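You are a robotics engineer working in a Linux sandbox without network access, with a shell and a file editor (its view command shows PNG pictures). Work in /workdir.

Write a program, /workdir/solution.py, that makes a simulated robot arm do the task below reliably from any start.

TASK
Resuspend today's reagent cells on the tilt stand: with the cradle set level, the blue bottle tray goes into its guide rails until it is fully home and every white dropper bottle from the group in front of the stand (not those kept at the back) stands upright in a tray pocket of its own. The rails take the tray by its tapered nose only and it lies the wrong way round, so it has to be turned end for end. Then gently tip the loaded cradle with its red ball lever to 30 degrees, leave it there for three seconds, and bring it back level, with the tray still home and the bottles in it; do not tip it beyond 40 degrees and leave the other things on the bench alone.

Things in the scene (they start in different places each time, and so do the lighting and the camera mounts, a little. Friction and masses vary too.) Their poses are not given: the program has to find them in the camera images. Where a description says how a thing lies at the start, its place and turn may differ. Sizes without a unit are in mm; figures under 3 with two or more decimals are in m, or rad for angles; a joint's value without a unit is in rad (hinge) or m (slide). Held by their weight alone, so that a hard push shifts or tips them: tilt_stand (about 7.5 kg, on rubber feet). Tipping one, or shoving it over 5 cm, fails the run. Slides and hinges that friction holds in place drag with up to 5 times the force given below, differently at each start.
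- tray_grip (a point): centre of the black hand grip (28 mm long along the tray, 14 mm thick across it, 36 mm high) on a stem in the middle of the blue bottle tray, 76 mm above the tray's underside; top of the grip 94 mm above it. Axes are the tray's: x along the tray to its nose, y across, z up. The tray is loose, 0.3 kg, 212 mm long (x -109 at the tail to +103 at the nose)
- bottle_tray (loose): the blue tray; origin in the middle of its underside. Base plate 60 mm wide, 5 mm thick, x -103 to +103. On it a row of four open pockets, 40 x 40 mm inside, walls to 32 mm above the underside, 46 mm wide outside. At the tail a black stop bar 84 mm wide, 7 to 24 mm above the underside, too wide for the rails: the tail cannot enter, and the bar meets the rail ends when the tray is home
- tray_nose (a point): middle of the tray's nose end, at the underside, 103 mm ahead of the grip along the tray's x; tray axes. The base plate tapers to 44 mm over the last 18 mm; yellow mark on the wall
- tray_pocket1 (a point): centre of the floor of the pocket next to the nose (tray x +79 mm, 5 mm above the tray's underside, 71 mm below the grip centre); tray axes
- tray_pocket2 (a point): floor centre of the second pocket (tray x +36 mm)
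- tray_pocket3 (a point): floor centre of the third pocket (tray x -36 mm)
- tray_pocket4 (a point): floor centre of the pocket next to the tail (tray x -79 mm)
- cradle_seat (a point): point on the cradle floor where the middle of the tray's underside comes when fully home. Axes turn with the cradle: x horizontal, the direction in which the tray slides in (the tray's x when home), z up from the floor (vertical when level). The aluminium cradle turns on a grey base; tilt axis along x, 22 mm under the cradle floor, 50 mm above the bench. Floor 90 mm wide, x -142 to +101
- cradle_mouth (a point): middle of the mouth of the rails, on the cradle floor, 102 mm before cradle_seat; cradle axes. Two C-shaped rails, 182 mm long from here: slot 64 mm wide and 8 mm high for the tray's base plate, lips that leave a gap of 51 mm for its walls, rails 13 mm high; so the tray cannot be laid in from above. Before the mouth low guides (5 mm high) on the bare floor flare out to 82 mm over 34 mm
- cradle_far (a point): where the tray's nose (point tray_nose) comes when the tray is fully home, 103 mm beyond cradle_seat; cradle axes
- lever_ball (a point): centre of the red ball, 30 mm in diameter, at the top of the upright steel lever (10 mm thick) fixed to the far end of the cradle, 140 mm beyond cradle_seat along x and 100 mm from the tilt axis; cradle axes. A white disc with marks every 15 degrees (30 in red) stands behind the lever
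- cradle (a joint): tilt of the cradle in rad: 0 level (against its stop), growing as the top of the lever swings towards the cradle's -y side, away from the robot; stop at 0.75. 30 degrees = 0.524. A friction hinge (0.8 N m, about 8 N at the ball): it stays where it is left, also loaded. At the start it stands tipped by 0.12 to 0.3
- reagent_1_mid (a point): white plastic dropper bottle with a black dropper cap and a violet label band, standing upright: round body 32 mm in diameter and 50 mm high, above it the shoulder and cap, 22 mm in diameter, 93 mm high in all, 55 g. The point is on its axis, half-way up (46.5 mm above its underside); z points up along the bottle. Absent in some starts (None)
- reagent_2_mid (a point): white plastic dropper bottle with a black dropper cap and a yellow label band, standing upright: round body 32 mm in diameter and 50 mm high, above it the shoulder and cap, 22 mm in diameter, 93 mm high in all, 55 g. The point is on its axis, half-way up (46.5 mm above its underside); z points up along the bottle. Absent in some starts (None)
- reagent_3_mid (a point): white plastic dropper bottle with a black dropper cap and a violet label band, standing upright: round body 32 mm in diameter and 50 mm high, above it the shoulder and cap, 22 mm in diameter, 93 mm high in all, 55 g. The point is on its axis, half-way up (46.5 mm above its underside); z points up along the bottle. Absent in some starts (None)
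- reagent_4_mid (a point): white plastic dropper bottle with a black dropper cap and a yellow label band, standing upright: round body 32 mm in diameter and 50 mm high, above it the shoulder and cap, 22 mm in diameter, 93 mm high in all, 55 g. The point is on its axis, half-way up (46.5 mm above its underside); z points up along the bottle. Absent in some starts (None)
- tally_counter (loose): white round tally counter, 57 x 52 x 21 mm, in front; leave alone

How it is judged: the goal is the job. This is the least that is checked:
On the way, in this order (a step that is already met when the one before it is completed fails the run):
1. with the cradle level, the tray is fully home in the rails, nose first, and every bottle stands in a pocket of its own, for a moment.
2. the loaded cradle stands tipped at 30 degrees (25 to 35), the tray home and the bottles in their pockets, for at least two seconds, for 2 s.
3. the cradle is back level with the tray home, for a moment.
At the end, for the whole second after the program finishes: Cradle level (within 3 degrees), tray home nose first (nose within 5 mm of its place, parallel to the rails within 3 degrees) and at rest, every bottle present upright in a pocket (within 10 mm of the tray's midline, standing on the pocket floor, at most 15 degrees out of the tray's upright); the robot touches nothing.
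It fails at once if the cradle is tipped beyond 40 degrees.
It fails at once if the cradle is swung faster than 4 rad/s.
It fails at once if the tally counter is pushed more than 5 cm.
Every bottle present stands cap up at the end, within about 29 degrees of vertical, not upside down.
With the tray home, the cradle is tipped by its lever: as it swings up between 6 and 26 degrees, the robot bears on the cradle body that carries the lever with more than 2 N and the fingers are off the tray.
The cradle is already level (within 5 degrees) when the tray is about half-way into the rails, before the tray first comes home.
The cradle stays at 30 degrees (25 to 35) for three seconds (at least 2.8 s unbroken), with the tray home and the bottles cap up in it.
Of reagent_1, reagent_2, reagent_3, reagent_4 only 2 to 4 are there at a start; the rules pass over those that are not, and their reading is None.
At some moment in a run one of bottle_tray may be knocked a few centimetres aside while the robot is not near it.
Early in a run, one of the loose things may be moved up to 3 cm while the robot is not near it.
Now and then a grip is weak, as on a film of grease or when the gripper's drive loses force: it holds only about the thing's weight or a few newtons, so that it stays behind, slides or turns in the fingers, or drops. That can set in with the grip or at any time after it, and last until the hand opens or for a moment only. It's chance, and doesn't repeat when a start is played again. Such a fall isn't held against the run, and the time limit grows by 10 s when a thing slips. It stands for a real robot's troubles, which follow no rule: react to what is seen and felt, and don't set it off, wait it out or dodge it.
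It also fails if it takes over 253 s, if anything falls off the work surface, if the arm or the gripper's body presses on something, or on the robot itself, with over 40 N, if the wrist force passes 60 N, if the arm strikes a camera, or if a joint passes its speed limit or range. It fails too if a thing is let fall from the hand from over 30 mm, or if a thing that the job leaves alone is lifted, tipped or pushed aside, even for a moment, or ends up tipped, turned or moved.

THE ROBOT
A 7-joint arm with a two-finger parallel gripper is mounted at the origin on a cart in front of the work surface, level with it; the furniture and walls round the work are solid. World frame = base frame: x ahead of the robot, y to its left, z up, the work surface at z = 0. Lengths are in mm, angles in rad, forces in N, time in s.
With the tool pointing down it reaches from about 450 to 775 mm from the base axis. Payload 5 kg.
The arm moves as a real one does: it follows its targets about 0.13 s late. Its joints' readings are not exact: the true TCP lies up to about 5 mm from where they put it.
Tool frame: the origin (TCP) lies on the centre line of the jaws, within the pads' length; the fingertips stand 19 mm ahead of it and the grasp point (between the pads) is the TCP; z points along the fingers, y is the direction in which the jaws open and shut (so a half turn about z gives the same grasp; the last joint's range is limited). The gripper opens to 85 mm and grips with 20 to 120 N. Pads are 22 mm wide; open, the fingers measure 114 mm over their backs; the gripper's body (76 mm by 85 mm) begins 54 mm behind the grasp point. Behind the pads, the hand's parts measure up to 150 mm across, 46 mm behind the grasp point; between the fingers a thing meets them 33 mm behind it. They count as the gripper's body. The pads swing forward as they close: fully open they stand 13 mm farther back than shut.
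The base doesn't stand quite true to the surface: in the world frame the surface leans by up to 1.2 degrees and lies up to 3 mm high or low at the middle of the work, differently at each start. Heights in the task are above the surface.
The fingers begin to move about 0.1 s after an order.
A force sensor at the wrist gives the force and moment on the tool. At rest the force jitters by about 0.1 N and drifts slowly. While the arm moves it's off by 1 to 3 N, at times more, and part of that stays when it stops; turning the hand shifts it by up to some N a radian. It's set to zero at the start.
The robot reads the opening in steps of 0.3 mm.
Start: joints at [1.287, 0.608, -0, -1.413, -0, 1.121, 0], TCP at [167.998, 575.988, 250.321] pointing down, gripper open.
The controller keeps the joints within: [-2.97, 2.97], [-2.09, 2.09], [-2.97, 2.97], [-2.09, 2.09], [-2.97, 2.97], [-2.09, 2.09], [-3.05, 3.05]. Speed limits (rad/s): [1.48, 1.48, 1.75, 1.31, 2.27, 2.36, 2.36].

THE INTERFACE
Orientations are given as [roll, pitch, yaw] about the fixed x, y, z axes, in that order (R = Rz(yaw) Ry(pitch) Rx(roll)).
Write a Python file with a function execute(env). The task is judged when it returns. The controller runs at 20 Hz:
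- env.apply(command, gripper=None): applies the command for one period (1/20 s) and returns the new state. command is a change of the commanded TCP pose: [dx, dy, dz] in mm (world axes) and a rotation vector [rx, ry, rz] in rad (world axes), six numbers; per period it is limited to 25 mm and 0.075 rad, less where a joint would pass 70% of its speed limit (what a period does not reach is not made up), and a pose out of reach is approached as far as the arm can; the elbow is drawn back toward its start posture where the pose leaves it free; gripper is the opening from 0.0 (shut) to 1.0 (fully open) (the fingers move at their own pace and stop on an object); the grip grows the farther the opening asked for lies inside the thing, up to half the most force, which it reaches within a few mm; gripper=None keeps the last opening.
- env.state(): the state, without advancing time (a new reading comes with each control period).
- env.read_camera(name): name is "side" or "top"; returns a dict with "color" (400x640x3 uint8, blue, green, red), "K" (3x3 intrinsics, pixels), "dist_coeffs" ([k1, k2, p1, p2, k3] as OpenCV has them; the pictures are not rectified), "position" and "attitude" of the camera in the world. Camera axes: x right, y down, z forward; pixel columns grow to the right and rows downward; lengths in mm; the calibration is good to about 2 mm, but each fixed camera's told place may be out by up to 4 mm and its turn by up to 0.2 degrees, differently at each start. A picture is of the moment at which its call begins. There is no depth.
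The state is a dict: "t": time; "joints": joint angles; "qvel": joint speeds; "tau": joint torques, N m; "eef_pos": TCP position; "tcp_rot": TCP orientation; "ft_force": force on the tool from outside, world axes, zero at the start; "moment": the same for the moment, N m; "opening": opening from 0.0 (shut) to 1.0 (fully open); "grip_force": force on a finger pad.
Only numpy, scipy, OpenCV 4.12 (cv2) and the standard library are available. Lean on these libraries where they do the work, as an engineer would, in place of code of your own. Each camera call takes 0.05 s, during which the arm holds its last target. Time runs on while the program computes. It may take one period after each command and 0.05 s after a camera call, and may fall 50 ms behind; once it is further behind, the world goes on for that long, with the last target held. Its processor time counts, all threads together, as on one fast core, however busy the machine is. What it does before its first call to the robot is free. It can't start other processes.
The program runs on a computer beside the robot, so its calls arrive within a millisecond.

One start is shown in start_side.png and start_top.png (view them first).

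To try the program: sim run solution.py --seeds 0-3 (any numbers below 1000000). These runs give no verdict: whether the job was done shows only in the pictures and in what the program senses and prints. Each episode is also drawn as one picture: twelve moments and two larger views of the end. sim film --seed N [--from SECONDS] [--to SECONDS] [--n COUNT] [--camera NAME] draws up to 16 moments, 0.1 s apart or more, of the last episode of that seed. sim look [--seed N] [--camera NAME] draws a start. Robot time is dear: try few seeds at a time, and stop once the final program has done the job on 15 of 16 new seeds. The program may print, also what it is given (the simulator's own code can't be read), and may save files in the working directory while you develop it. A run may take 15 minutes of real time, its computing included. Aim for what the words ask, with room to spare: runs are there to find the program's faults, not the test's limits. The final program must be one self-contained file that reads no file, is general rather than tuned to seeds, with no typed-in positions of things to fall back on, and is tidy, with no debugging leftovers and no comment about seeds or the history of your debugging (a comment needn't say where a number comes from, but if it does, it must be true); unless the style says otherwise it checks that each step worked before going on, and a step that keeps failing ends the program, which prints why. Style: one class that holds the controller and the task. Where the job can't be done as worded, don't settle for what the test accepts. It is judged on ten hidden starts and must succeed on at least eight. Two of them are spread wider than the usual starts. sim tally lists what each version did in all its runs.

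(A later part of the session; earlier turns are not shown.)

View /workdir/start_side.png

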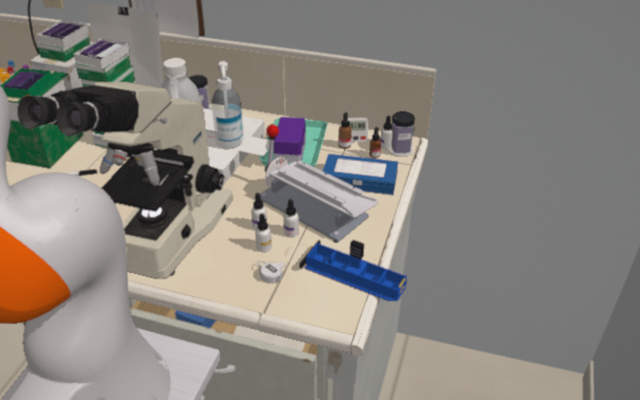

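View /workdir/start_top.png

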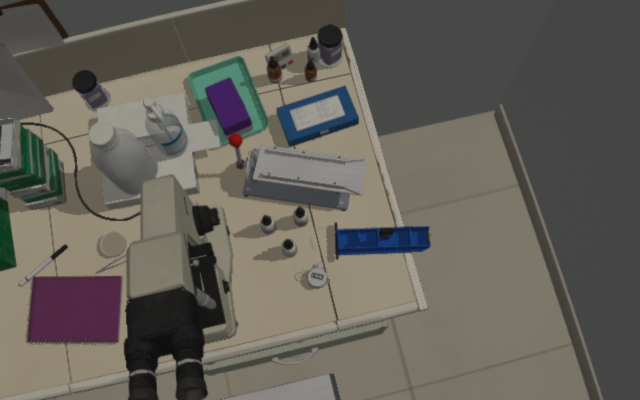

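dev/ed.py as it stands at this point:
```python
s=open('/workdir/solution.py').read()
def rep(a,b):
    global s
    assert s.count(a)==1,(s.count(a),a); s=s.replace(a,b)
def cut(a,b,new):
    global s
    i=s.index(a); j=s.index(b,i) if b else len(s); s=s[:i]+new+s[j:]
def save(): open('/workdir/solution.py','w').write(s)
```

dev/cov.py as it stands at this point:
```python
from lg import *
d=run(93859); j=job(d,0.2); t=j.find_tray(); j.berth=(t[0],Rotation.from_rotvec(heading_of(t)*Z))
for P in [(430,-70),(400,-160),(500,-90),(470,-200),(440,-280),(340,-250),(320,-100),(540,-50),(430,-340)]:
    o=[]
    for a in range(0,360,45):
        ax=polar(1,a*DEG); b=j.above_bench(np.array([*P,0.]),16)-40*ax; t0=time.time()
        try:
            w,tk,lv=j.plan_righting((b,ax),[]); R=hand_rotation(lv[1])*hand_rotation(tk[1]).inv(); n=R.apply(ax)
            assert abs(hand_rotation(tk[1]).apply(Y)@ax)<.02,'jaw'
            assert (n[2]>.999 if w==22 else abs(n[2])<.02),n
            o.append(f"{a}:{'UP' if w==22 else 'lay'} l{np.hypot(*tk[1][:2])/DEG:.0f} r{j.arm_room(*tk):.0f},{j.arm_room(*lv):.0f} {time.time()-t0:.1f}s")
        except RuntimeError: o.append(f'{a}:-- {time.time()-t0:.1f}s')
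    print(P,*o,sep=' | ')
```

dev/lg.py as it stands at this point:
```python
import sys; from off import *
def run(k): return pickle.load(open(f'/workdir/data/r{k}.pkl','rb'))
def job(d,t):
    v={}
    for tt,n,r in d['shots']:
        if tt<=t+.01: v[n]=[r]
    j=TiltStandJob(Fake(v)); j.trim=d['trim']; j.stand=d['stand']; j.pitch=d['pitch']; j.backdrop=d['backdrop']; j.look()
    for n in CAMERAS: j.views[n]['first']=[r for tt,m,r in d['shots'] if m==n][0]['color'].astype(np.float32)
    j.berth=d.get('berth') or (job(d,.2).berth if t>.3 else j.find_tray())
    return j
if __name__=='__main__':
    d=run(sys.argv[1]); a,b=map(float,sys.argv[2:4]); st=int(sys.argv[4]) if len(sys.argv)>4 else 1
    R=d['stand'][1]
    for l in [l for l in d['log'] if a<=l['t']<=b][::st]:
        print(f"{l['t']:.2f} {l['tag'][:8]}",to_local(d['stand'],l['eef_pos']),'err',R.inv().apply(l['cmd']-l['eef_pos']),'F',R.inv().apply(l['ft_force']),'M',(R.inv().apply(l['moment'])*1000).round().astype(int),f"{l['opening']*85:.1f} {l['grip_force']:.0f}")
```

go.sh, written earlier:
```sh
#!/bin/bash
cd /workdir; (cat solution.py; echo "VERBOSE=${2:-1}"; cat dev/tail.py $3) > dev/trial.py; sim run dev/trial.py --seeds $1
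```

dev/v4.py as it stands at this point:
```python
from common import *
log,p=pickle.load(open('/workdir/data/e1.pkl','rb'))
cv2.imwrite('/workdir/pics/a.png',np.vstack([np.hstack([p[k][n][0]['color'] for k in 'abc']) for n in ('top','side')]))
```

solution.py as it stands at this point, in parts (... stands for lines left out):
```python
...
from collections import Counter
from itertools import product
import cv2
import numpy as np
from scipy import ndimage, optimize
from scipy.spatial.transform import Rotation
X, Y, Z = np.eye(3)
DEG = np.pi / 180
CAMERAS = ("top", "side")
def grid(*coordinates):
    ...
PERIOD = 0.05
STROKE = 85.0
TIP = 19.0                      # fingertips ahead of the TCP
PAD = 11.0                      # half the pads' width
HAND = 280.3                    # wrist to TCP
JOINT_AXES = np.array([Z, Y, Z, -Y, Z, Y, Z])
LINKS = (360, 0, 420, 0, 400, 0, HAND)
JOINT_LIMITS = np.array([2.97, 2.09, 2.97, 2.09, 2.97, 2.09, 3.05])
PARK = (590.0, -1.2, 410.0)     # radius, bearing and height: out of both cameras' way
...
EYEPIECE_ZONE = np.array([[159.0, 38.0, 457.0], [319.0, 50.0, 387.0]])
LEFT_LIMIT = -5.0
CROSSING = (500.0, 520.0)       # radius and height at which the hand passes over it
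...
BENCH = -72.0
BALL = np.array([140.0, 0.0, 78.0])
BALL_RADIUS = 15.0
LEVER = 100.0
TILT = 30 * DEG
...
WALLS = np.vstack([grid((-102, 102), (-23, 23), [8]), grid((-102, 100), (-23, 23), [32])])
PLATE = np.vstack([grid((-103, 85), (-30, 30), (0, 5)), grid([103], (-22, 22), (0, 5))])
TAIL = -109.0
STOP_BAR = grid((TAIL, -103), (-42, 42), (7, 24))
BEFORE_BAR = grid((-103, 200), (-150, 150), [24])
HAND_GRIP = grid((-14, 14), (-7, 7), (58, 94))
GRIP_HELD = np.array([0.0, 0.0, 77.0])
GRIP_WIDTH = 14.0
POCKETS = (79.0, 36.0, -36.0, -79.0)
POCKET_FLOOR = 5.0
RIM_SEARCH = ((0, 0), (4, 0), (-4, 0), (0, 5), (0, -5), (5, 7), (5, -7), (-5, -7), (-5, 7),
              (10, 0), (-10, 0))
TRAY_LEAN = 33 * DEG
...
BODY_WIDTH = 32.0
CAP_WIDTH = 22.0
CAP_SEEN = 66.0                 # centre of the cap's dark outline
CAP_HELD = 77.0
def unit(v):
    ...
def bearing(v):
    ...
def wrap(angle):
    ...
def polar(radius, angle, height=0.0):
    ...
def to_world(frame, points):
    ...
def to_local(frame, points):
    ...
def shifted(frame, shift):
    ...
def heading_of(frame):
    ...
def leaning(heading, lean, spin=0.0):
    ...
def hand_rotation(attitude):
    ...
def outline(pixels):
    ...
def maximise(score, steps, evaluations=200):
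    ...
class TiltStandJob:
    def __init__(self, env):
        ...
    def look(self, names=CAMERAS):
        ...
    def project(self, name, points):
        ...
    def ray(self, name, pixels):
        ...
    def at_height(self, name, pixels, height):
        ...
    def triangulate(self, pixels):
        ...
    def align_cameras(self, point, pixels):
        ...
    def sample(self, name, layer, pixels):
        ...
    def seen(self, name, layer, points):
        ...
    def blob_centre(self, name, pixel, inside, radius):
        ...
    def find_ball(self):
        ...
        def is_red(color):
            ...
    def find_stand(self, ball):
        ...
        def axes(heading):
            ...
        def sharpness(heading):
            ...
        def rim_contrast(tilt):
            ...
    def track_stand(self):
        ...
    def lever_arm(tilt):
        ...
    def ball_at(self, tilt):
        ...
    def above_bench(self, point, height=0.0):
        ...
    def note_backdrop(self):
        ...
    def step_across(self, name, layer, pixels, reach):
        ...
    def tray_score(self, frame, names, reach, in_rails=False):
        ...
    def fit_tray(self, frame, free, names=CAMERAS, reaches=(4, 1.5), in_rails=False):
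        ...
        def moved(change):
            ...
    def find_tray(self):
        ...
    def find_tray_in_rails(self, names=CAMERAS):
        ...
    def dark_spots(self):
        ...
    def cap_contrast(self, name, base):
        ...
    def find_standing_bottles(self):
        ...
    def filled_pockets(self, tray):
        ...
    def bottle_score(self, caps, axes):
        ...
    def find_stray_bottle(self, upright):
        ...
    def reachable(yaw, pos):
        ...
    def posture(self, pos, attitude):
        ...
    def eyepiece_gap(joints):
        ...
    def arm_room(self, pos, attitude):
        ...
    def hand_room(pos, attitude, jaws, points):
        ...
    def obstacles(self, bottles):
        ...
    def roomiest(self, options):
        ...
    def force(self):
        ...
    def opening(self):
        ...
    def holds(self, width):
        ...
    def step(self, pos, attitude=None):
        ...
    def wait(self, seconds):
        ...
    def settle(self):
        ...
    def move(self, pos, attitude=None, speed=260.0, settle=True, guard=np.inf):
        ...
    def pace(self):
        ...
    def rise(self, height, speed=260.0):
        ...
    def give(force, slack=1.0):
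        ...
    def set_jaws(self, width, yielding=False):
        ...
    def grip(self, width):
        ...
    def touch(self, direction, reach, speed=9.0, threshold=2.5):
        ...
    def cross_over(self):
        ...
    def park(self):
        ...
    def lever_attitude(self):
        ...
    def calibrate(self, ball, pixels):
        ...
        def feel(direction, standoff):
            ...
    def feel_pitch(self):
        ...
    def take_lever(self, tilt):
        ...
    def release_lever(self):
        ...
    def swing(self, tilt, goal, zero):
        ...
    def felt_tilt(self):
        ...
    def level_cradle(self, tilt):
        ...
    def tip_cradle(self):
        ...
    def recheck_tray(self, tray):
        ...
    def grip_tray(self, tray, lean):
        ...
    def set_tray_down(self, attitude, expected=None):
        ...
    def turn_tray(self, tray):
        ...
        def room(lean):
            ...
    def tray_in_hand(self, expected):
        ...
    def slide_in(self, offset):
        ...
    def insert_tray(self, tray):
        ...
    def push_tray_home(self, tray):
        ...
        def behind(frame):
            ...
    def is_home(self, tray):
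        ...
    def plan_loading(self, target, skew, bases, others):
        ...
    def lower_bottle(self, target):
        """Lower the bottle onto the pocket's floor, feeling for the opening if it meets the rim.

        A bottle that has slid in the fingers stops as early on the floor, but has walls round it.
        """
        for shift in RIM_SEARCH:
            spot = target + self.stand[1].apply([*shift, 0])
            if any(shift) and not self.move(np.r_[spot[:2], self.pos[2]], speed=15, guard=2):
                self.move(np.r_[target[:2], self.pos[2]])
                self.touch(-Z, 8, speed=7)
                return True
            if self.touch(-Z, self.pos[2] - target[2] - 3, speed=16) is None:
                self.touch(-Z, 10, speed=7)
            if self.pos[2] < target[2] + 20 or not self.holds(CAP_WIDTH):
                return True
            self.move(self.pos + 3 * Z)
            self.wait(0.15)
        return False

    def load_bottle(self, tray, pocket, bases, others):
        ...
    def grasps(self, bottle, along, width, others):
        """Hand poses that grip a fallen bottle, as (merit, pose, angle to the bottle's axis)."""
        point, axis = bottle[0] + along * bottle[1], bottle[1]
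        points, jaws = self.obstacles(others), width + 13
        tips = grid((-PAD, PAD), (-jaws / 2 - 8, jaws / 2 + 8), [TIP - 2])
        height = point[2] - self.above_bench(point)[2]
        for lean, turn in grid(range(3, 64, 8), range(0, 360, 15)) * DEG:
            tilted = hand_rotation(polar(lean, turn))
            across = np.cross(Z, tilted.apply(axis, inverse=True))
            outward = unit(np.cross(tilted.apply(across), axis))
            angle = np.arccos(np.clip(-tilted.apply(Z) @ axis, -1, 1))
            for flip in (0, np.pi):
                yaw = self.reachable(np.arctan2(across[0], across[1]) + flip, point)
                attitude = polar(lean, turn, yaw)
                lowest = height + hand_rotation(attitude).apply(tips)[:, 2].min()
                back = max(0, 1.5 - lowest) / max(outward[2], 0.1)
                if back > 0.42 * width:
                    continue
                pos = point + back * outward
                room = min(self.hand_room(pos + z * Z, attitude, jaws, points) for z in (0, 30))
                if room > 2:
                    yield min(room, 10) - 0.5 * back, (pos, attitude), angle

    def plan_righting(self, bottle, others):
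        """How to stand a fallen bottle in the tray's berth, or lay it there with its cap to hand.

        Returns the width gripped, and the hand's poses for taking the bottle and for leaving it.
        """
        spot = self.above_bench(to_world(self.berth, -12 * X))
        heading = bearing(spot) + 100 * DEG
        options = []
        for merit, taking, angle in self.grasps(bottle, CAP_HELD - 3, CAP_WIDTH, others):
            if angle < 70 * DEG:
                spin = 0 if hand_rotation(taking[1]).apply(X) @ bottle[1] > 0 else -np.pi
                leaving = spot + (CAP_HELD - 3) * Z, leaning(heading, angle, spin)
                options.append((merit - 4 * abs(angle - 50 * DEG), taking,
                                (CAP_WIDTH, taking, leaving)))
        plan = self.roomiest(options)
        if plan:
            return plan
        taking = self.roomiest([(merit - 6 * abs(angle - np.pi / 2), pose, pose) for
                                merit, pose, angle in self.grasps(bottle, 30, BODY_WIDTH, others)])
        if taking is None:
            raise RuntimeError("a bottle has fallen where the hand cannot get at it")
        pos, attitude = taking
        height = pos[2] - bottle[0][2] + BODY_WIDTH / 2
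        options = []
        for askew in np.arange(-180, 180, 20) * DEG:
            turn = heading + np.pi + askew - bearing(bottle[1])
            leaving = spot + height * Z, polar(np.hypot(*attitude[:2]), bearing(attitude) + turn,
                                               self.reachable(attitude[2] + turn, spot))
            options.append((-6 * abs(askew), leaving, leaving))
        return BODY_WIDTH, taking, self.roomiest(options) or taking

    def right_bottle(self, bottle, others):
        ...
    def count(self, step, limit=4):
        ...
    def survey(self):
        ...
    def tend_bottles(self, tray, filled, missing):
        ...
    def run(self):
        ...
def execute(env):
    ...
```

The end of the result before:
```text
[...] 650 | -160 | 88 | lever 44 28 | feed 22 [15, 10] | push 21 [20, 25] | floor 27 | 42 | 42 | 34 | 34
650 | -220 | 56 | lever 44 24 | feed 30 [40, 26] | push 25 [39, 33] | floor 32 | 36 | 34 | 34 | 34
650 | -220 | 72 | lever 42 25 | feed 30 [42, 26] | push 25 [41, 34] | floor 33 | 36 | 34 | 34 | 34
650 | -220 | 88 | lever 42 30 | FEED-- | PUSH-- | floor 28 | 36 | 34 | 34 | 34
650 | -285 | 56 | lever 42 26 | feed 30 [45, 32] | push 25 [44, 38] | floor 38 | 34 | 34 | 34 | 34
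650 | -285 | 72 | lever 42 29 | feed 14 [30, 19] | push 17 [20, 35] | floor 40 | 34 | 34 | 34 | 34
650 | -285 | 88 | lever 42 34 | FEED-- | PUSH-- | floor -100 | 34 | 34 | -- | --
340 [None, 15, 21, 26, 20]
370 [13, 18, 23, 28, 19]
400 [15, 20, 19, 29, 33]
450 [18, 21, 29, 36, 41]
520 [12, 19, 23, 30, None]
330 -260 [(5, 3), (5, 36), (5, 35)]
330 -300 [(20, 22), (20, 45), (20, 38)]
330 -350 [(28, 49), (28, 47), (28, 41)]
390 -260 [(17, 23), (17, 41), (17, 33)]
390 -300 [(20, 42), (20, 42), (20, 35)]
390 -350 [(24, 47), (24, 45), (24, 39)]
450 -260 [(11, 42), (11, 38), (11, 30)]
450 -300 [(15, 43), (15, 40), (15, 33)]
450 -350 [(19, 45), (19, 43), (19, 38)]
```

```bash
cd /workdir/dev; sed -i 's/(30, 26, 34, 22, 38, 18, 14)/(30, 26, 34, 22, 38, 18, 14, 10, 6)/' ../solution.py; cat > hook_rim.py <<'E'
def HOOK(j):
    lower=j.lower_bottle; n=[0]
    def lower_bottle(t):
        n[0]+=1
        if n[0]==1:
            t=t+j.stand[1].apply([6.5,0,0]); j.move(np.r_[t[:2],j.pos[2]])
        if n[0]==2:
            t=t+j.stand[1].apply([0,7,0]); j.move(np.r_[t[:2],j.pos[2]]); j.touch(-Z,60,speed=14); return True
        return lower(t)
    j.lower_bottle=lower_bottle
E
./go.sh 10 0 dev/hook_rim.py; ./go.sh 7 0 dev/hook_fall.py; for k in 21214 3329; do echo; awk -F- '$1>55' ../data/r$k.txt | grep -v -E "find_ball|in_rails|touch -> None" | cut -c1-190; done
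```

```text
seed 10: ran (86.03 s, 1.72 s of it while the program computed)
  peaks (forces smoothed over 0.04 s; joint_speed as a share of its limit): {'wrist_N': 24.7, 'joint_speed': 0.7}
  printed:
    id 21214 mingap (np.float64(14.0), 10.1, 'calibrate') {'level the cradle': 1, 'put the tray into the rails': 1, 'push the tray home': 1, 'load bottle 1': 1, 'stand a fallen bottle up': 1}
    83.9-83.9 find_standing_bottles -> ([ 448.2 -105.8    3.1])
    83.9-83.9 find_fallen_bottle -> ([ 615.7 -208.5  104.8], [-0.5 -0.8  0.3])
    STOPPED a bottle has fallen where the hand cannot get at it
seed 10 drawn, picture: /workdir/pics/film_27_10.png
1 run
seed 7: ran (242.62 s, 7.27 s of it while the program computed)
  peaks (forces smoothed over 0.04 s; joint_speed as a share of its limit): {'wrist_N': 21.96, 'joint_speed': 0.7}
  printed:
    id 3329 mingap (np.float64(13.8), 79.9, '') {'level the cradle': 1, 'put the tray into the rails': 1, 'push the tray home': 1, 'load bottle 1': 2, 'load bottle 2': 1, 'load bottle 3': 2, 'stand a fallen bottle up': 3, 'load bottle 4': 1, 'tip the cradle': 1}
    240.9-240.9 filled_pockets -> (79.000, 36.000, -36.000, -79.000)
    240.9-240.9 find_standing_bottles -> ()
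    END OK
seed 7 drawn, picture: /workdir/pics/film_28_7.png
1 run

61.4-61.4 filled_pockets -> ()
61.4-61.4 find_standing_bottles -> ([ 500.7 -157.3    2.8], [ 448.2 -105.8    3.1])
65.3-66.7 touch -> [ 565.5 -310.2  102.6] | Fmax 15 open 0.0 grip 0 loc[-125.4   -0.1   28.6]
61.4-66.9 push_tray_home -> None | Fmax 15 open 0.0 grip 0
69.5-69.5 filled_pockets -> ()
69.5-69.5 find_standing_bottles -> ([ 500.7 -157.3    2.8], [ 448.2 -105.8    3.1])
69.5-69.5 plan_loading -> ([ 500.7 -157.3    2.8], [0.3 0.5 1.1], [0.2 0.5 1.2])
76.9-79.3 touch -> [ 602.3 -220.6  179.3] | Fmax 17 open 20.7 grip 58 loc[-28.1   1.3 104.8]
80.1-80.9 touch -> [ 602.3 -220.6  179.5] | Fmax 7 open 20.7 grip 59 loc[-28.1   1.3 105. ]
76.9-80.9 lower_bottle -> True | Fmax 17 open 20.7 grip 59
69.5-80.9 load_bottle -> None | Fmax 17 open 20.7 grip 59
83.9-83.9 filled_pockets -> ()
83.9-83.9 find_standing_bottles -> ([ 448.2 -105.8    3.1])
83.9-83.9 find_fallen_bottle -> ([ 615.7 -208.5  104.8], [-0.5 -0.8  0.3])
STOPPED a bottle has fallen where the hand cannot get at it

60.2-60.2 filled_pockets -> ()
60.2-60.2 find_standing_bottles -> ([479.7 -56.7   7. ], [423.3 -86.9   5.7], [ 418.3 -153.     4.2], [ 493.5 -160.     4.9])
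65.7-67.2 touch -> [ 545.  -331.3  102.8] | Fmax 15 open 0.0 grip 0 loc[-125.    -0.1   28.9]
60.2-67.4 push_tray_home -> None | Fmax 15 open 0.0 grip 0
69.9-69.9 filled_pockets -> ()
69.9-69.9 find_standing_bottles -> ([479.7 -56.7   7. ], [423.3 -86.9   5.7], [ 418.3 -153.     4.2], [ 493.5 -160.1    4.9])
69.9-69.9 plan_loading -> ([ 418.3 -153.     4.2], [0.3 0.5 1.1], [0.2 0.5 1.2])
82.7-82.7 filled_pockets -> ()
82.7-82.7 find_standing_bottles -> ([479.7 -56.7   7. ], [423.3 -86.9   5.7], [ 493.5 -160.     4.9])
82.7-82.7 find_fallen_bottle -> ([ 423.6 -253.8   19.6], [0.8 0.6 0. ])
82.7-82.7 plan_loading -> ([ 493.5 -160.     4.9], [0.3 0.5 1.1], [0.4 0.4 0.9])
93.9-94.7 touch -> [ 625.1 -142.1  161.3] | Fmax 10 open 20.7 grip 59 loc[81.9  0.4 82.5]
90.4-94.7 lower_bottle -> True | Fmax 10 open 20.7 grip 59
82.7-94.7 load_bottle -> None | Fmax 10 open 20.7 grip 59
98.0-98.0 filled_pockets -> (79.000)
98.0-98.0 find_standing_bottles -> ([479.7 -56.7   7. ], [423.3 -86.9   5.7])
98.0-98.0 find_fallen_bottle -> ([ 420.3 -252.6   19.6], [0.8 0.6 0. ])
98.0-98.0 plan_loading -> ([423.3 -86.9   5.7], [0.1 0.6 1.4], [0.2 0.5 1.2])
109.7-111.4 touch -> [ 608.4 -181.7  154. ] | Fmax 5 open 21.9 grip 5 loc[38.7  0.3 76.2]
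106.2-111.4 lower_bottle -> True | Fmax 5 open 21.9 grip 5
98.0-111.4 load_bottle -> None | Fmax 8 open 21.9 grip 5
114.6-114.6 filled_pockets -> (79.000, 36.000)
114.6-114.6 find_standing_bottles -> ([479.7 -56.7   7. ])
114.6-114.6 find_fallen_bottle -> ([ 423.7 -254.4   19.6], [0.8 0.6 0. ])
114.6-114.6 plan_loading -> ([479.7 -56.7   7. ], [0.2 0.6 1.3], [0.2 0.5 1.2])
114.6-120.7 load_bottle -> None | Fmax 7 open 10.1 grip 0
123.6-123.6 filled_pockets -> (79.000, 36.000)
123.6-123.6 find_standing_bottles -> ([477.1 -55.8   6.9])
123.6-123.6 find_fallen_bottle -> ([ 420.1 -255.6   19.6], [0.8 0.6 0. ])
123.6-123.6 plan_loading -> ([477.1 -55.8   6.9], [0.2 0.6 1.3], [0.2 0.5 1.2])
135.8-136.3 touch -> [ 579.8 -247.7  159.9] | Fmax 10 open 20.7 grip 59 loc[-33.1   0.7  83.9]
132.3-136.3 lower_bottle -> True | Fmax 10 open 20.7 grip 59
123.6-136.3 load_bottle -> None | Fmax 10 open 20.7 grip 59
139.3-139.3 filled_pockets -> (79.000, 36.000, -36.000)
139.3-139.3 find_standing_bottles -> ()
139.3-139.3 find_fallen_bottle -> ([ 420.1 -253.5   19.6], [0.8 0.6 0. ])
139.3-139.3 plan_righting -> (32.000, ([ 444.2 -235.6   23.6], [ 0.2  0.1 -2.5]), ([ 407.8 -297.3   21. ], [-0.1  0.1 -0.6]))
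155.3-158.6 touch -> [ 407.7 -297.2   22.6] | Fmax 14 open 30.2 grip 60 loc[-149.4  139.6  -50.6]
139.3-158.6 right_bottle -> None | Fmax 14 open 30.2 grip 60
161.8-161.8 filled_pockets -> (79.000, 36.000, -36.000)
161.8-161.8 find_standing_bottles -> ()
161.8-161.8 find_fallen_bottle -> ([ 431.7 -309.9   17.1], [-0.8  0.6  0. ])
161.8-161.8 plan_righting -> (32.000, ([ 407.  -292.9   20.6], [ 0.1 -0.  -0.6]), ([ 407.8 -297.3   20.4], [0.  0.1 1.1]))
175.0-178.4 touch -> [ 407.8 -297.3   21.2] | Fmax 20 open 30.2 grip 59 loc[-149.4  139.6  -52.1]
161.8-178.4 right_bottle -> None | Fmax 20 open 30.2 grip 59
181.4-181.4 filled_pockets -> (79.000, 36.000, -36.000)
181.4-181.4 find_standing_bottles -> ()
181.4-181.4 find_fallen_bottle -> ([ 418.1 -263.1   16.1], [-0.4 -0.9  0. ])
181.4-181.4 plan_righting -> (22.000, ([ 386.4 -330.    23.5], [ 0.4  0.6 -2. ]), ([ 407.8 -297.3   75. ], [0.4 0.7 1.1]))
197.0-200.9 touch -> [ 407.8 -297.2   71.9] | Fmax 19 open 20.4 grip 59 loc[-148.2  139.5   -1.4]
181.4-200.9 right_bottle -> None | Fmax 19 open 20.4 grip 59
203.7-203.7 filled_pockets -> (79.000, 36.000, -36.000)
203.7-203.7 find_standing_bottles -> ([ 407.6 -291.4    1.1])
203.7-203.7 plan_loading -> ([ 407.6 -291.4    1.1], [0.4 0.4 0.8], [0.2 0.5 1.2])
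214.0-214.7 touch -> [ 562.4 -287.1  157.5] | Fmax 9 open 20.7 grip 59 loc[-76.2   1.3  82.5]
210.5-214.7 lower_bottle -> True | Fmax 9 open 20.7 grip 59
203.7-214.7 load_bottle -> None | Fmax 9 open 20.7 grip 59
217.6-217.6 filled_pockets -> (79.000, 36.000, -36.000, -79.000)
217.6-217.6 find_standing_bottles -> ()
217.6-217.6 lever_attitude -> [0.6 0.4 0.9]
217.6-224.0 take_lever -> [-0.  -1.   0.4] | Fmax 11 open 28.1 grip 25
224.0-228.8 swing -> True | Fmax 20 open 28.1 grip 28
228.8-228.8 felt_tilt -> 0.532
228.8-228.8 felt_tilt -> 0.532
231.8-231.8 felt_tilt -> 0.532
231.8-237.1 swing -> True | Fmax 22 open 28.1 grip 25
217.6-238.3 tip_cradle -> None | Fmax 22 open 39.9 grip 0
240.9-240.9 filled_pockets -> (79.000, 36.000, -36.000, -79.000)
240.9-240.9 find_standing_bottles -> ()
END OK
```

```bash
cd /workdir/dev; cp ../data/r21214.pkl ../data/r10.pkl; python3 - <<'E'
from ed import *
cut("        for shift in RIM_SEARCH:","            if self.touch(-Z, self.pos[2] - target[2] - 3",'''        def blocked(axis, shift):
            direction = self.stand[1].apply(axis)
            way = (target - self.pos) @ direction + shift
            return abs(way) > 1 and self.touch(np.sign(way) * direction, abs(way)) is not None

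        for along, across in RIM_SEARCH:
            blocked(X, along)
            if blocked(Y, across):
                self.move(np.r_[target[:2], self.pos[2]])
                self.touch(-Z, 8, speed=7)
                return True
''')
rep('''                back = max(0, 1.5 - lowest) / max(outward[2], 0.1)
                if back > 0.42 * width:
                    continue
                pos = point + back * outward
                room = min(self.hand_room(pos + z * Z, attitude, jaws, points) for z in (0, 30))
                if room > 2:
                    yield min(room, 10) - 0.5 * back, (pos, attitude), angle
''','''                for back in np.arange(max(0, 1.5 - lowest) / max(outward[2], 0.1), 0.42 * width, 4):
                    pos = point + back * outward
                    room = min(self.hand_room(pos + z * Z, attitude, jaws, points) for z in (0, 30))
                    if room > 2:
                        yield min(room, 10) - 0.5 * back, (pos, attitude), angle
                        break
''')
# both half turns of the hand share one clearance test
cut("            for flip in (0, np.pi):\n                yaw = self.reachable","    def plan_righting",'''            yaw = np.arctan2(across[0], across[1])
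            attitudes = [polar(lean, turn, self.reachable(yaw + flip, point)) for flip in (0, np.pi)]
            lowest = height + hand_rotation(attitudes[0]).apply(tips)[:, 2].min()
            for back in np.arange(max(0, 1.5 - lowest) / max(outward[2], 0.1), 0.42 * width, 4):
                pos = point + back * outward
                room = self.hand_room(pos, attitudes[0], jaws, points)
                if room > 2:
                    for attitude in attitudes:
                        yield min(room, 10) - 0.5 * back, (pos, attitude), angle
                    break

''')
rep('''        points, jaws = self.obstacles(others), width + 13
''','''        points, jaws = self.obstacles(others), width + 13
        points = np.vstack([points, points - 30 * Z])
''')
rep('''            if angle < 70 * DEG:
                spin = 0 if hand_rotation(taking[1]).apply(X) @ bottle[1] > 0 else -np.pi
                leaving = spot + (CAP_HELD - 3) * Z, leaning(heading, angle, spin)
                options.append((merit - 4 * abs(angle - 50 * DEG), taking,''','''            if angle < 70 * DEG:
                spin = 0 if hand_rotation(taking[1]).apply(X) @ bottle[1] > 0 else -np.pi
                leaving = spot + (CAP_HELD - 3) * Z, leaning(heading, angle, spin)
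                options.append((merit - 4 * abs(angle - 50 * DEG) + 0.3 * spin, taking,''')
rep("options.append((-6 * abs(askew), leaving, leaving))","options.append((-15 * askew ** 2, leaving, leaving))")
rep("spot = self.above_bench(to_world(self.berth, 12 * X))","spot = self.above_bench(self.berth[0])")
save()
E
python3 cov.py | cut -c1-260; python3 - <<'E'
from lg import *
T=[]
for k,t in ((10,84),(1,79),(1,108.8)):
    j=job(run(k),t); tr=j.find_tray_in_rails(); up=j.find_standing_bottles()+[to_world(tr,[x,0,5]) for x in j.filled_pockets(tr)]; s=j.find_fallen_bottle(up); t0=time.time()
    try: print(j.plan_righting(s,[(b,Z) for b in up]),time.time()-t0)
    except RuntimeError as e: print(e)
    T.append(draw(j,[[s[0],s[0]+93*s[1]]],j.stand[0]+[0,20,30],70,3.5))
cv2.imwrite('/workdir/pics/a.png',np.hstack(T))
d=run(3329); last=None
for l in d['log']:
    if 139<l['t']<204 and l['tag']!=last: print(round(l['t'],1),l['tag'],end='; ')
    last=l['tag']
E
python3 lg.py 3329 103.5 112 4 | cut -c1-120;  python3 lg.py 3329 119 121 2 | cut -c1-120
```

View /workdir/pics/a.png

```text
(430, -70) | 0:lay l19 r13,14 0.6s | 45:lay l27 r21,19 0.8s | 90:lay l27 r20,15 0.6s | 135:lay l19 r17,14 0.8s | 180:lay l19 r16,23 0.4s | 225:lay l27 r24,39 0.6s | 270:UP l43 r34,51 0.1s | 315:lay l19 r12,31 0.7s
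(400, -160) | 0:lay l11 r17,23 0.8s | 45:lay l11 r17,16 0.8s | 90:lay l11 r19,7 0.5s | 135:lay l11 r18,16 0.8s | 180:lay l11 r17,21 0.8s | 225:UP l59 r24,44 0.1s | 270:UP l43 r41,51 0.1s | 315:UP l27 r17,59 0.1s
(500, -90) | 0:lay l19 r17,7 0.8s | 45:lay l19 r18,7 0.8s | 90:lay l35 r23,17 0.7s | 135:lay l19 r16,18 0.9s | 180:lay l19 r15,31 0.9s | 225:UP l51 r21,48 0.1s | 270:UP l27 r23,59 0.1s | 315:lay l19 r17,14 0.7s
(470, -200) | 0:lay l11 r18,14 0.6s | 45:lay l11 r19,7 0.4s | 90:lay l11 r18,13 0.6s | 135:lay l11 r17,18 0.7s | 180:lay l19 r18,39 0.7s | 225:UP l43 r47,51 0.1s | 270:lay l19 r20,39 0.6s | 315:lay l11 r17,23 0.6s
(440, -280) | 0:lay l3 r17,17 0.4s | 45:lay l3 r18,15 0.1s | 90:lay l3 r18,16 0.2s | 135:lay l3 r17,19 0.5s | 180:UP l27 r11,59 0.1s | 225:UP l43 r55,51 0.1s | 270:UP l59 r53,44 0.1s | 315:lay l3 r16,20 0.4s
(340, -250) | 0:lay l11 r24,23 0.5s | 45:lay l11 r21,23 0.5s | 90:lay l3 r18,16 0.2s | 135:lay l3 r18,15 0.2s | 180:lay l3 r19,18 0.4s | 225:UP l43 r32,51 0.1s | 270:UP l43 r47,51 0.1s | 315:UP l43 r30,51 0.1s
(320, -100) | 0:-- 1.1s | 45:lay l19 r6,14 1.0s | 90:lay l43 r27,21 0.9s | 135:lay l51 r17,11 0.9s | 180:lay l19 r7,16 1.2s | 225:lay l19 r6,18 1.1s | 270:UP l43 r36,51 0.1s | 315:UP l51 r18,48 0.1s
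(540, -50) | 0:-- 0.1s | 45:lay l27 r24,15 0.2s | 90:lay l27 r20,9 0.7s | 135:-- 0.3s | 180:-- 0.1s | 225:UP l43 r24,51 0.1s | 270:lay l35 r21,51 0.3s | 315:-- 0.1s
(430, -340) | 0:lay l3 r23,15 0.1s | 45:lay l3 r25,15 0.1s | 90:lay l3 r18,23 0.1s | 135:lay l3 r21,15 0.2s | 180:UP l27 r17,59 0.1s | 225:UP l43 r56,51 0.1s | 270:UP l43 r50,51 0.1s | 315:UP l43 r39,51 0.1s
(22.0, (array([ 582.3, -269.1,  131.3]), array([ 0.2,  0.3, -2.1])), (array([ 417.1, -316.7,   75.8]), array([0.4, 0.8, 1.1]))) 0.14408183097839355
(22.0, (array([613.8, -95.4, 153.1]), array([0.5, 0.3, 1.1])), (array([ 383.8, -331.4,   76.1]), array([0.5, 0.8, 1. ]))) 0.12298393249511719
a bottle has fallen where the hand cannot get at it
140.6 right_bottle; 146.2 touch; 150.0 right_bottle; 155.4 touch; 158.7 ; 162.8 right_bottle; 166.0 touch; 169.8 right_bottle; 175.0 touch; 178.4 ; 182.4 right_bottle; 187.2 touch; 191.0 right_bottle; 197.1 touch; 201.0 ; 203.9 load_bottle; 103.54 load_bot [ 52.5 207.6  42.2] err [ 0.6  0.1 23.1] F [-0.2  0.1 -1.5] M [-169  695    4] 21.9 7
103.74 load_bot [ 53.4 207.5  82.2] err [ 0.6  0.2 23.7] F [-0.5  1.  -0.3] M [-160  665    0] 21.9 7
103.94 load_bot [ 54.3 207.5 118.6] err [ 0.4  0.2 15.7] F [-0.2  0.5  0.6] M [-152  639   10] 21.9 7
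104.14 load_bot [ 54.8 207.6 137.3] err [ 0.  -1.1  2.3] F [-0.4  0.4  0.8] M [-149  637   24] 21.9 7
104.34 load_bot [ 54.5 197.8 139.5] err [ -0.7 -16.4   0.1] F [-0.2  1.3 -0.5] M [-85 675  44] 21.9 7
104.54 load_bot [ 52.7 163.7 139.7] err [ -2.1 -26.5   0. ] F [-0.6  0.7 -0.5] M [-92 672  12] 21.9 7
104.74 load_bot [ 48.5 118.1 139.8] err [ -3.3 -26.2   0. ] F [-0.7  0.6 -0.8] M [-85 682 -14] 21.9 7
104.94 load_bot [ 43.2  78.5 139.9] err [ -2.5 -15.4   0.1] F [-1.3 -1.  -0.7] M [-73 703 -28] 21.9 7
105.14 load_bot [ 40.5  61.8 139.9] err [-0.3 -1.5  0.1] F [-0.3 -0.6 -0.5] M [-48 702 -11] 21.9 7
105.39 load_bot [ 40.3  59.4 139.9] err [ 0.  -4.  -0.1] F [-0.2  0.5 -0.7] M [ 34 699   9] 21.9 7
105.59 load_bot [ 40.3  48.9 139.6] err [  0.1 -10.4  -0.3] F [ 0.3  1.1 -0.4] M [ 20 690  13] 21.9 7
105.79 load_bot [ 40.4  29.9 138.9] err [ -0.  -12.   -0.4] F [-0.6  0.3 -0.4] M [-19 697  -3] 21.9 7
105.99 load_bot [ 40.3  11.2 138.3] err [-0.1 -8.2 -0.3] F [-0.4 -0.3 -0.7] M [-21 690   3] 21.9 7
106.19 load_bot [ 40.2   1.5 137.9] err [-0.  -1.2  0. ] F [-0.2 -0.3 -0.3] M [-25 701 -16] 21.9 7
106.39 touch [ 40.2   0.4 137.2] err [-0.  -0.1 -1.6] F [-0.3 -0.3 -0.2] M [ -4 683   5] 21.9 7
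106.59 touch [ 40.1   0.3 134.2] err [-0.1 -0.  -1.8] F [-0.7  0.2 -0. ] M [ -8 692   3] 21.9 7
106.79 touch [ 40.    0.3 131. ] err [-0.1 -0.  -1.9] F [-0.6 -0.1 -0.3] M [  2 703  16] 21.9 7
106.99 touch [ 40.    0.3 127.8] err [-0.1 -0.  -1.9] F [-0.8  0.1 -0.8] M [ -7 711  -2] 21.9 7
107.19 touch [ 39.9   0.3 124.6] err [-0.1 -0.  -1.9] F [-0.2 -0.2 -0.5] M [ -4 699  -3] 21.9 7
107.39 touch [ 39.8   0.3 121.4] err [-0.1 -0.  -1.9] F [-0.3  0.1 -0.6] M [  0 700  -4] 21.9 7
107.59 touch [ 39.7   0.3 118.2] err [-0.1 -0.  -1.9] F [-0.3 -0.3 -0.9] M [  0 700  -5] 21.9 7
107.79 touch [ 39.7   0.3 115. ] err [-0.1 -0.  -1.9] F [-0.7  0.1 -0.3] M [  9 703   4] 21.9 7
107.99 touch [ 39.6   0.3 111.8] err [-0.1 -0.  -1.9] F [-0.3  0.3 -0.7] M [-10 703   9] 21.9 7
108.19 touch [ 39.5   0.3 108.6] err [-0.1 -0.  -1.8] F [-0.6 -0.4 -0.1] M [-13 689  -6] 21.9 7
108.39 touch [ 39.4   0.3 105.4] err [-0.1 -0.  -1.9] F [-0.7 -0.1 -0.3] M [ -1 681   3] 21.9 7
108.59 touch [ 39.3   0.3 102.2] err [-0.1 -0.  -1.9] F [-0.7  0.  -0.8] M [ -4 697   1] 21.9 7
108.79 touch [39.3  0.3 99. ] err [-0.1 -0.  -1.9] F [-0.7 -0.2 -0.6] M [ -3 694   3] 21.9 7
108.99 touch [39.2  0.3 95.8] err [-0.1 -0.  -1.9] F [-0.6 -0.5 -0.5] M [ -1 695  -8] 21.9 7
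109.19 touch [39.1  0.3 92.6] err [-0.1 -0.  -1.9] F [-0.9  0.4 -0.2] M [  4 689   4] 21.9 7
109.39 touch [39.   0.3 89.4] err [-0.1 -0.  -1.9] F [-0.7 -0.3 -0.4] M [  1 704  10] 21.9 7
109.59 touch [39.   0.3 86.3] err [-0.  -0.  -1.1] F [-0.3 -0.2 -0.9] M [-14 703   1] 21.9 7
109.79 touch [38.9  0.3 85.2] err [-0.  -0.  -0.3] F [-0.2 -0.3 -0.8] M [-18 707  -9] 21.9 7
109.99 touch [38.9  0.3 84.2] err [-0.  -0.  -0.8] F [-0.2 -0.4 -0.8] M [-15 693 -12] 21.9 7
110.19 touch [38.9  0.3 82.9] err [-0.  -0.  -0.8] F [-0.6  0.   0.9] M [ 36 586  24] 21.9 7
110.39 touch [38.9  0.3 81.5] err [-0.  -0.  -0.8] F [-0.4  0.1  0.6] M [ 34 582  27] 21.9 7
110.59 touch [38.8  0.3 80.1] err [-0.1 -0.  -0.8] F [-0.8  0.7  0.7] M [ 45 586  26] 21.9 7
110.79 touch [38.8  0.3 78.7] err [-0.  -0.  -0.8] F [-0.5 -0.1  1. ] M [ 31 568  20] 21.9 7
110.99 touch [38.8  0.3 77.3] err [-0.  -0.  -0.8] F [-0.2 -0.2  1.1] M [ 20 576  28] 21.9 7
111.19 touch [38.8  0.3 76. ] err [-0.   0.   0.5] F [-0.8  0.7  4.8] M [112 135  71] 21.9 8
111.39 touch [38.8  0.3 76.4] err [-0.  -0.   0.1] F [-0.6 -0.2 -0.1] M [ -1 681  -4] 21.9 5
111.59  [38.8  0.3 76.5] err [-0. -0.  0.] F [-0.6 -0.3  0.4] M [-11 633   4] 34.9 0
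111.79  [38.8  0.3 76.5] err [-0. -0.  0.] F [-0.6 -0.1  0.3] M [ -3 640  -4] 36.1 0
111.99  [38.9  0.5 84.2] err [ 0.4 -0.2 17.7] F [-1.   0.  -2.1] M [ -1 702   2] 36.1 0
119.01 load_bot [101.8 167.7  14.6] err [-0.2 -0.  -6.6] F [-0.7  0.2 -0.5] M [-91 635  10] 42.0 0
119.11 load_bot [101.7 167.7   9.3] err [-0.1 -0.  -4.2] F [-0.1  0.2 -0.5] M [-111  634   -3] 42.0 0
119.21 load_bot [101.6 167.7   6.1] err [-0.1 -0.1 -1.4] F [-0.4  0.4 -0.4] M [-89 649  -2] 42.0 0
119.31 load_bot [101.6 167.7   5. ] err [-0.  -0.  -0.3] F [-0.3  0.1 -0.1] M [-82 625  17] 42.0 0
119.41 load_bot [101.6 167.7   4.7] err [-0. -0. -0.] F [-0.1  0.1  0. ] M [-92 631  -2] 36.1 0
119.51 load_bot [101.6 167.7   4.7] err [-0. -0.  0.] F [-2.4 -0.8  1.2] M [340 655 196] 21.6 20
119.61 load_bot [101.6 167.7   4.8] err [-0.1 -0.  -0.1] F [-1.5  0.8  6.6] M [152 189 104] 20.7 58
119.71 load_bot [101.6 167.7   4.7] err [-0.1  0.  -0.1] F [-0.6  0.1  2.7] M [ -9 365  37] 20.7 59
119.81 load_bot [101.6 167.7   5. ] err [ 0.1 -0.   3.8] F [-0.4 -0.1 -1.2] M [-105  709   10] 21.9 6
119.91 load_bot [101.7 167.8   9. ] err [ 0.2 -0.1 11. ] F [-0.6  0.  -1.5] M [-116  691    2] 21.9 3
120.01 load_bot [101.9 167.7  18.9] err [ 0.4 -0.1 17.4] F [-0.6  0.4 -1.1] M [-84 686   9] 21.9 2
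120.11 load_bot [102.2 167.7  33.9] err [ 0.5  0.  21.8] F [-0.9  0.6 -0.9] M [-95 637  14] 21.6 2
120.21 load_bot [102.7 167.5  52.5] err [ 0.6  0.1 24.1] F [ 0.   0.7 -1. ] M [-110  644    2] 10.1 0
120.31 load_bot [103.2 167.4  72.8] err [ 0.6  0.2 24.2] F [-0.2 -0.1  0. ] M [-95 619  -8] 10.1 0
120.41 load_bot [103.6 167.4  92.8] err [ 0.5  0.3 22. ] F [ 0.2 -0.1  0.2] M [-101  632    4] 10.1 0
120.51 load_bot [104.1 167.4 110.9] err [ 0.4  0.3 17.6] F [-0.2  0.2  0.7] M [-95 603   4] 10.1 0
120.61 load_bot [104.5 167.5 124.9] err [ 0.2  0.2 11. ] F [-0.3 -0.7  1.7] M [-93 601 -11] 10.1 0
120.71  [104.6 167.5 133.2] err [0.1 0.2 3.5] F [-0.3 -0.2  1.5] M [-91 597  -2] 10.1 0
120.81  [104.7 167.6 135.9] err [-0.   0.1  0.8] F [-0.6  0.   0.1] M [-91 617   7] 16.0 0
120.91  [104.7 167.6 136.5] err [-0.   0.   0.2] F [-0.6 -0.  -0.1] M [-99 632  12] 30.7 0
```

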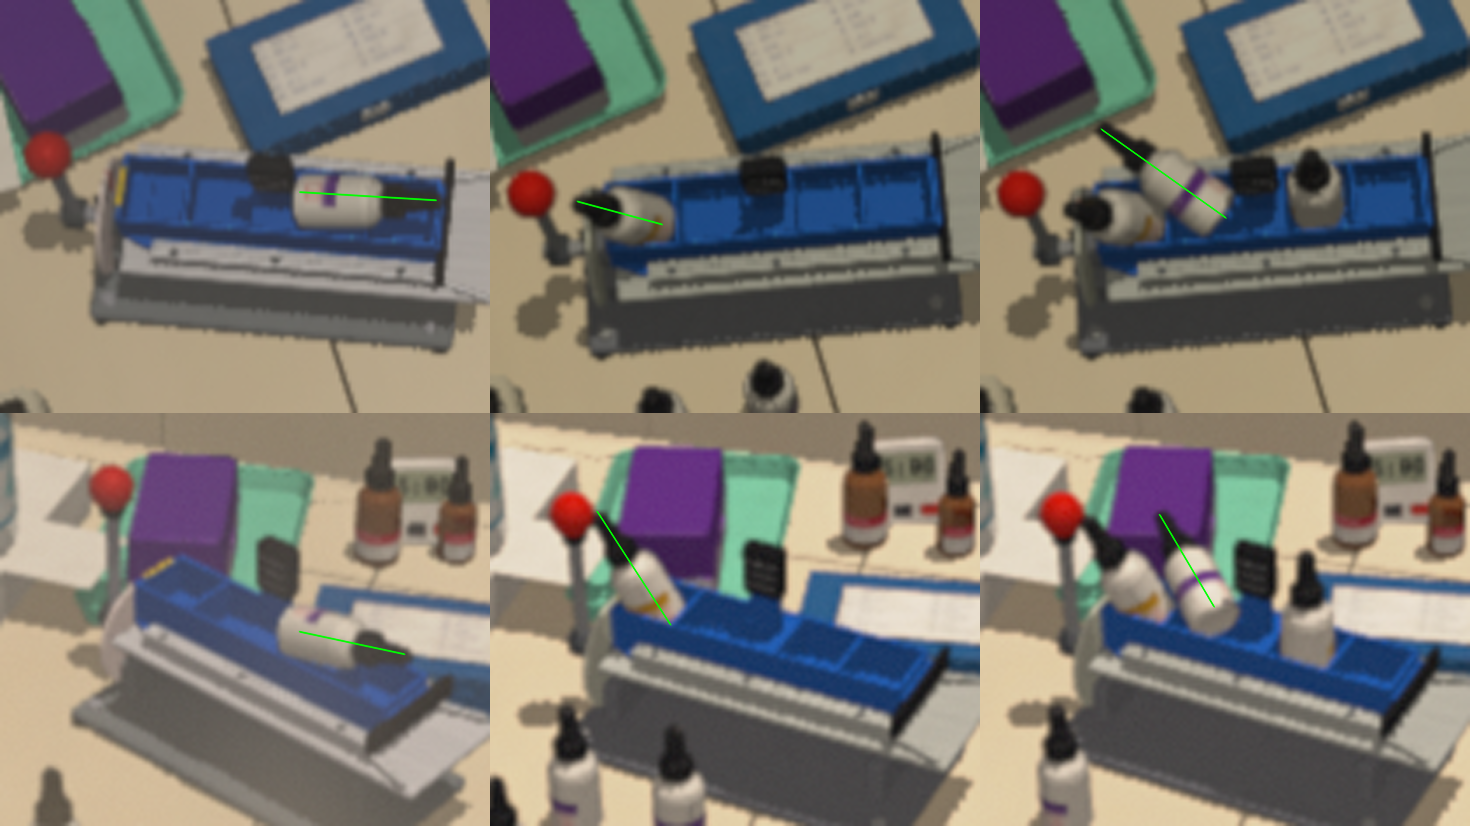

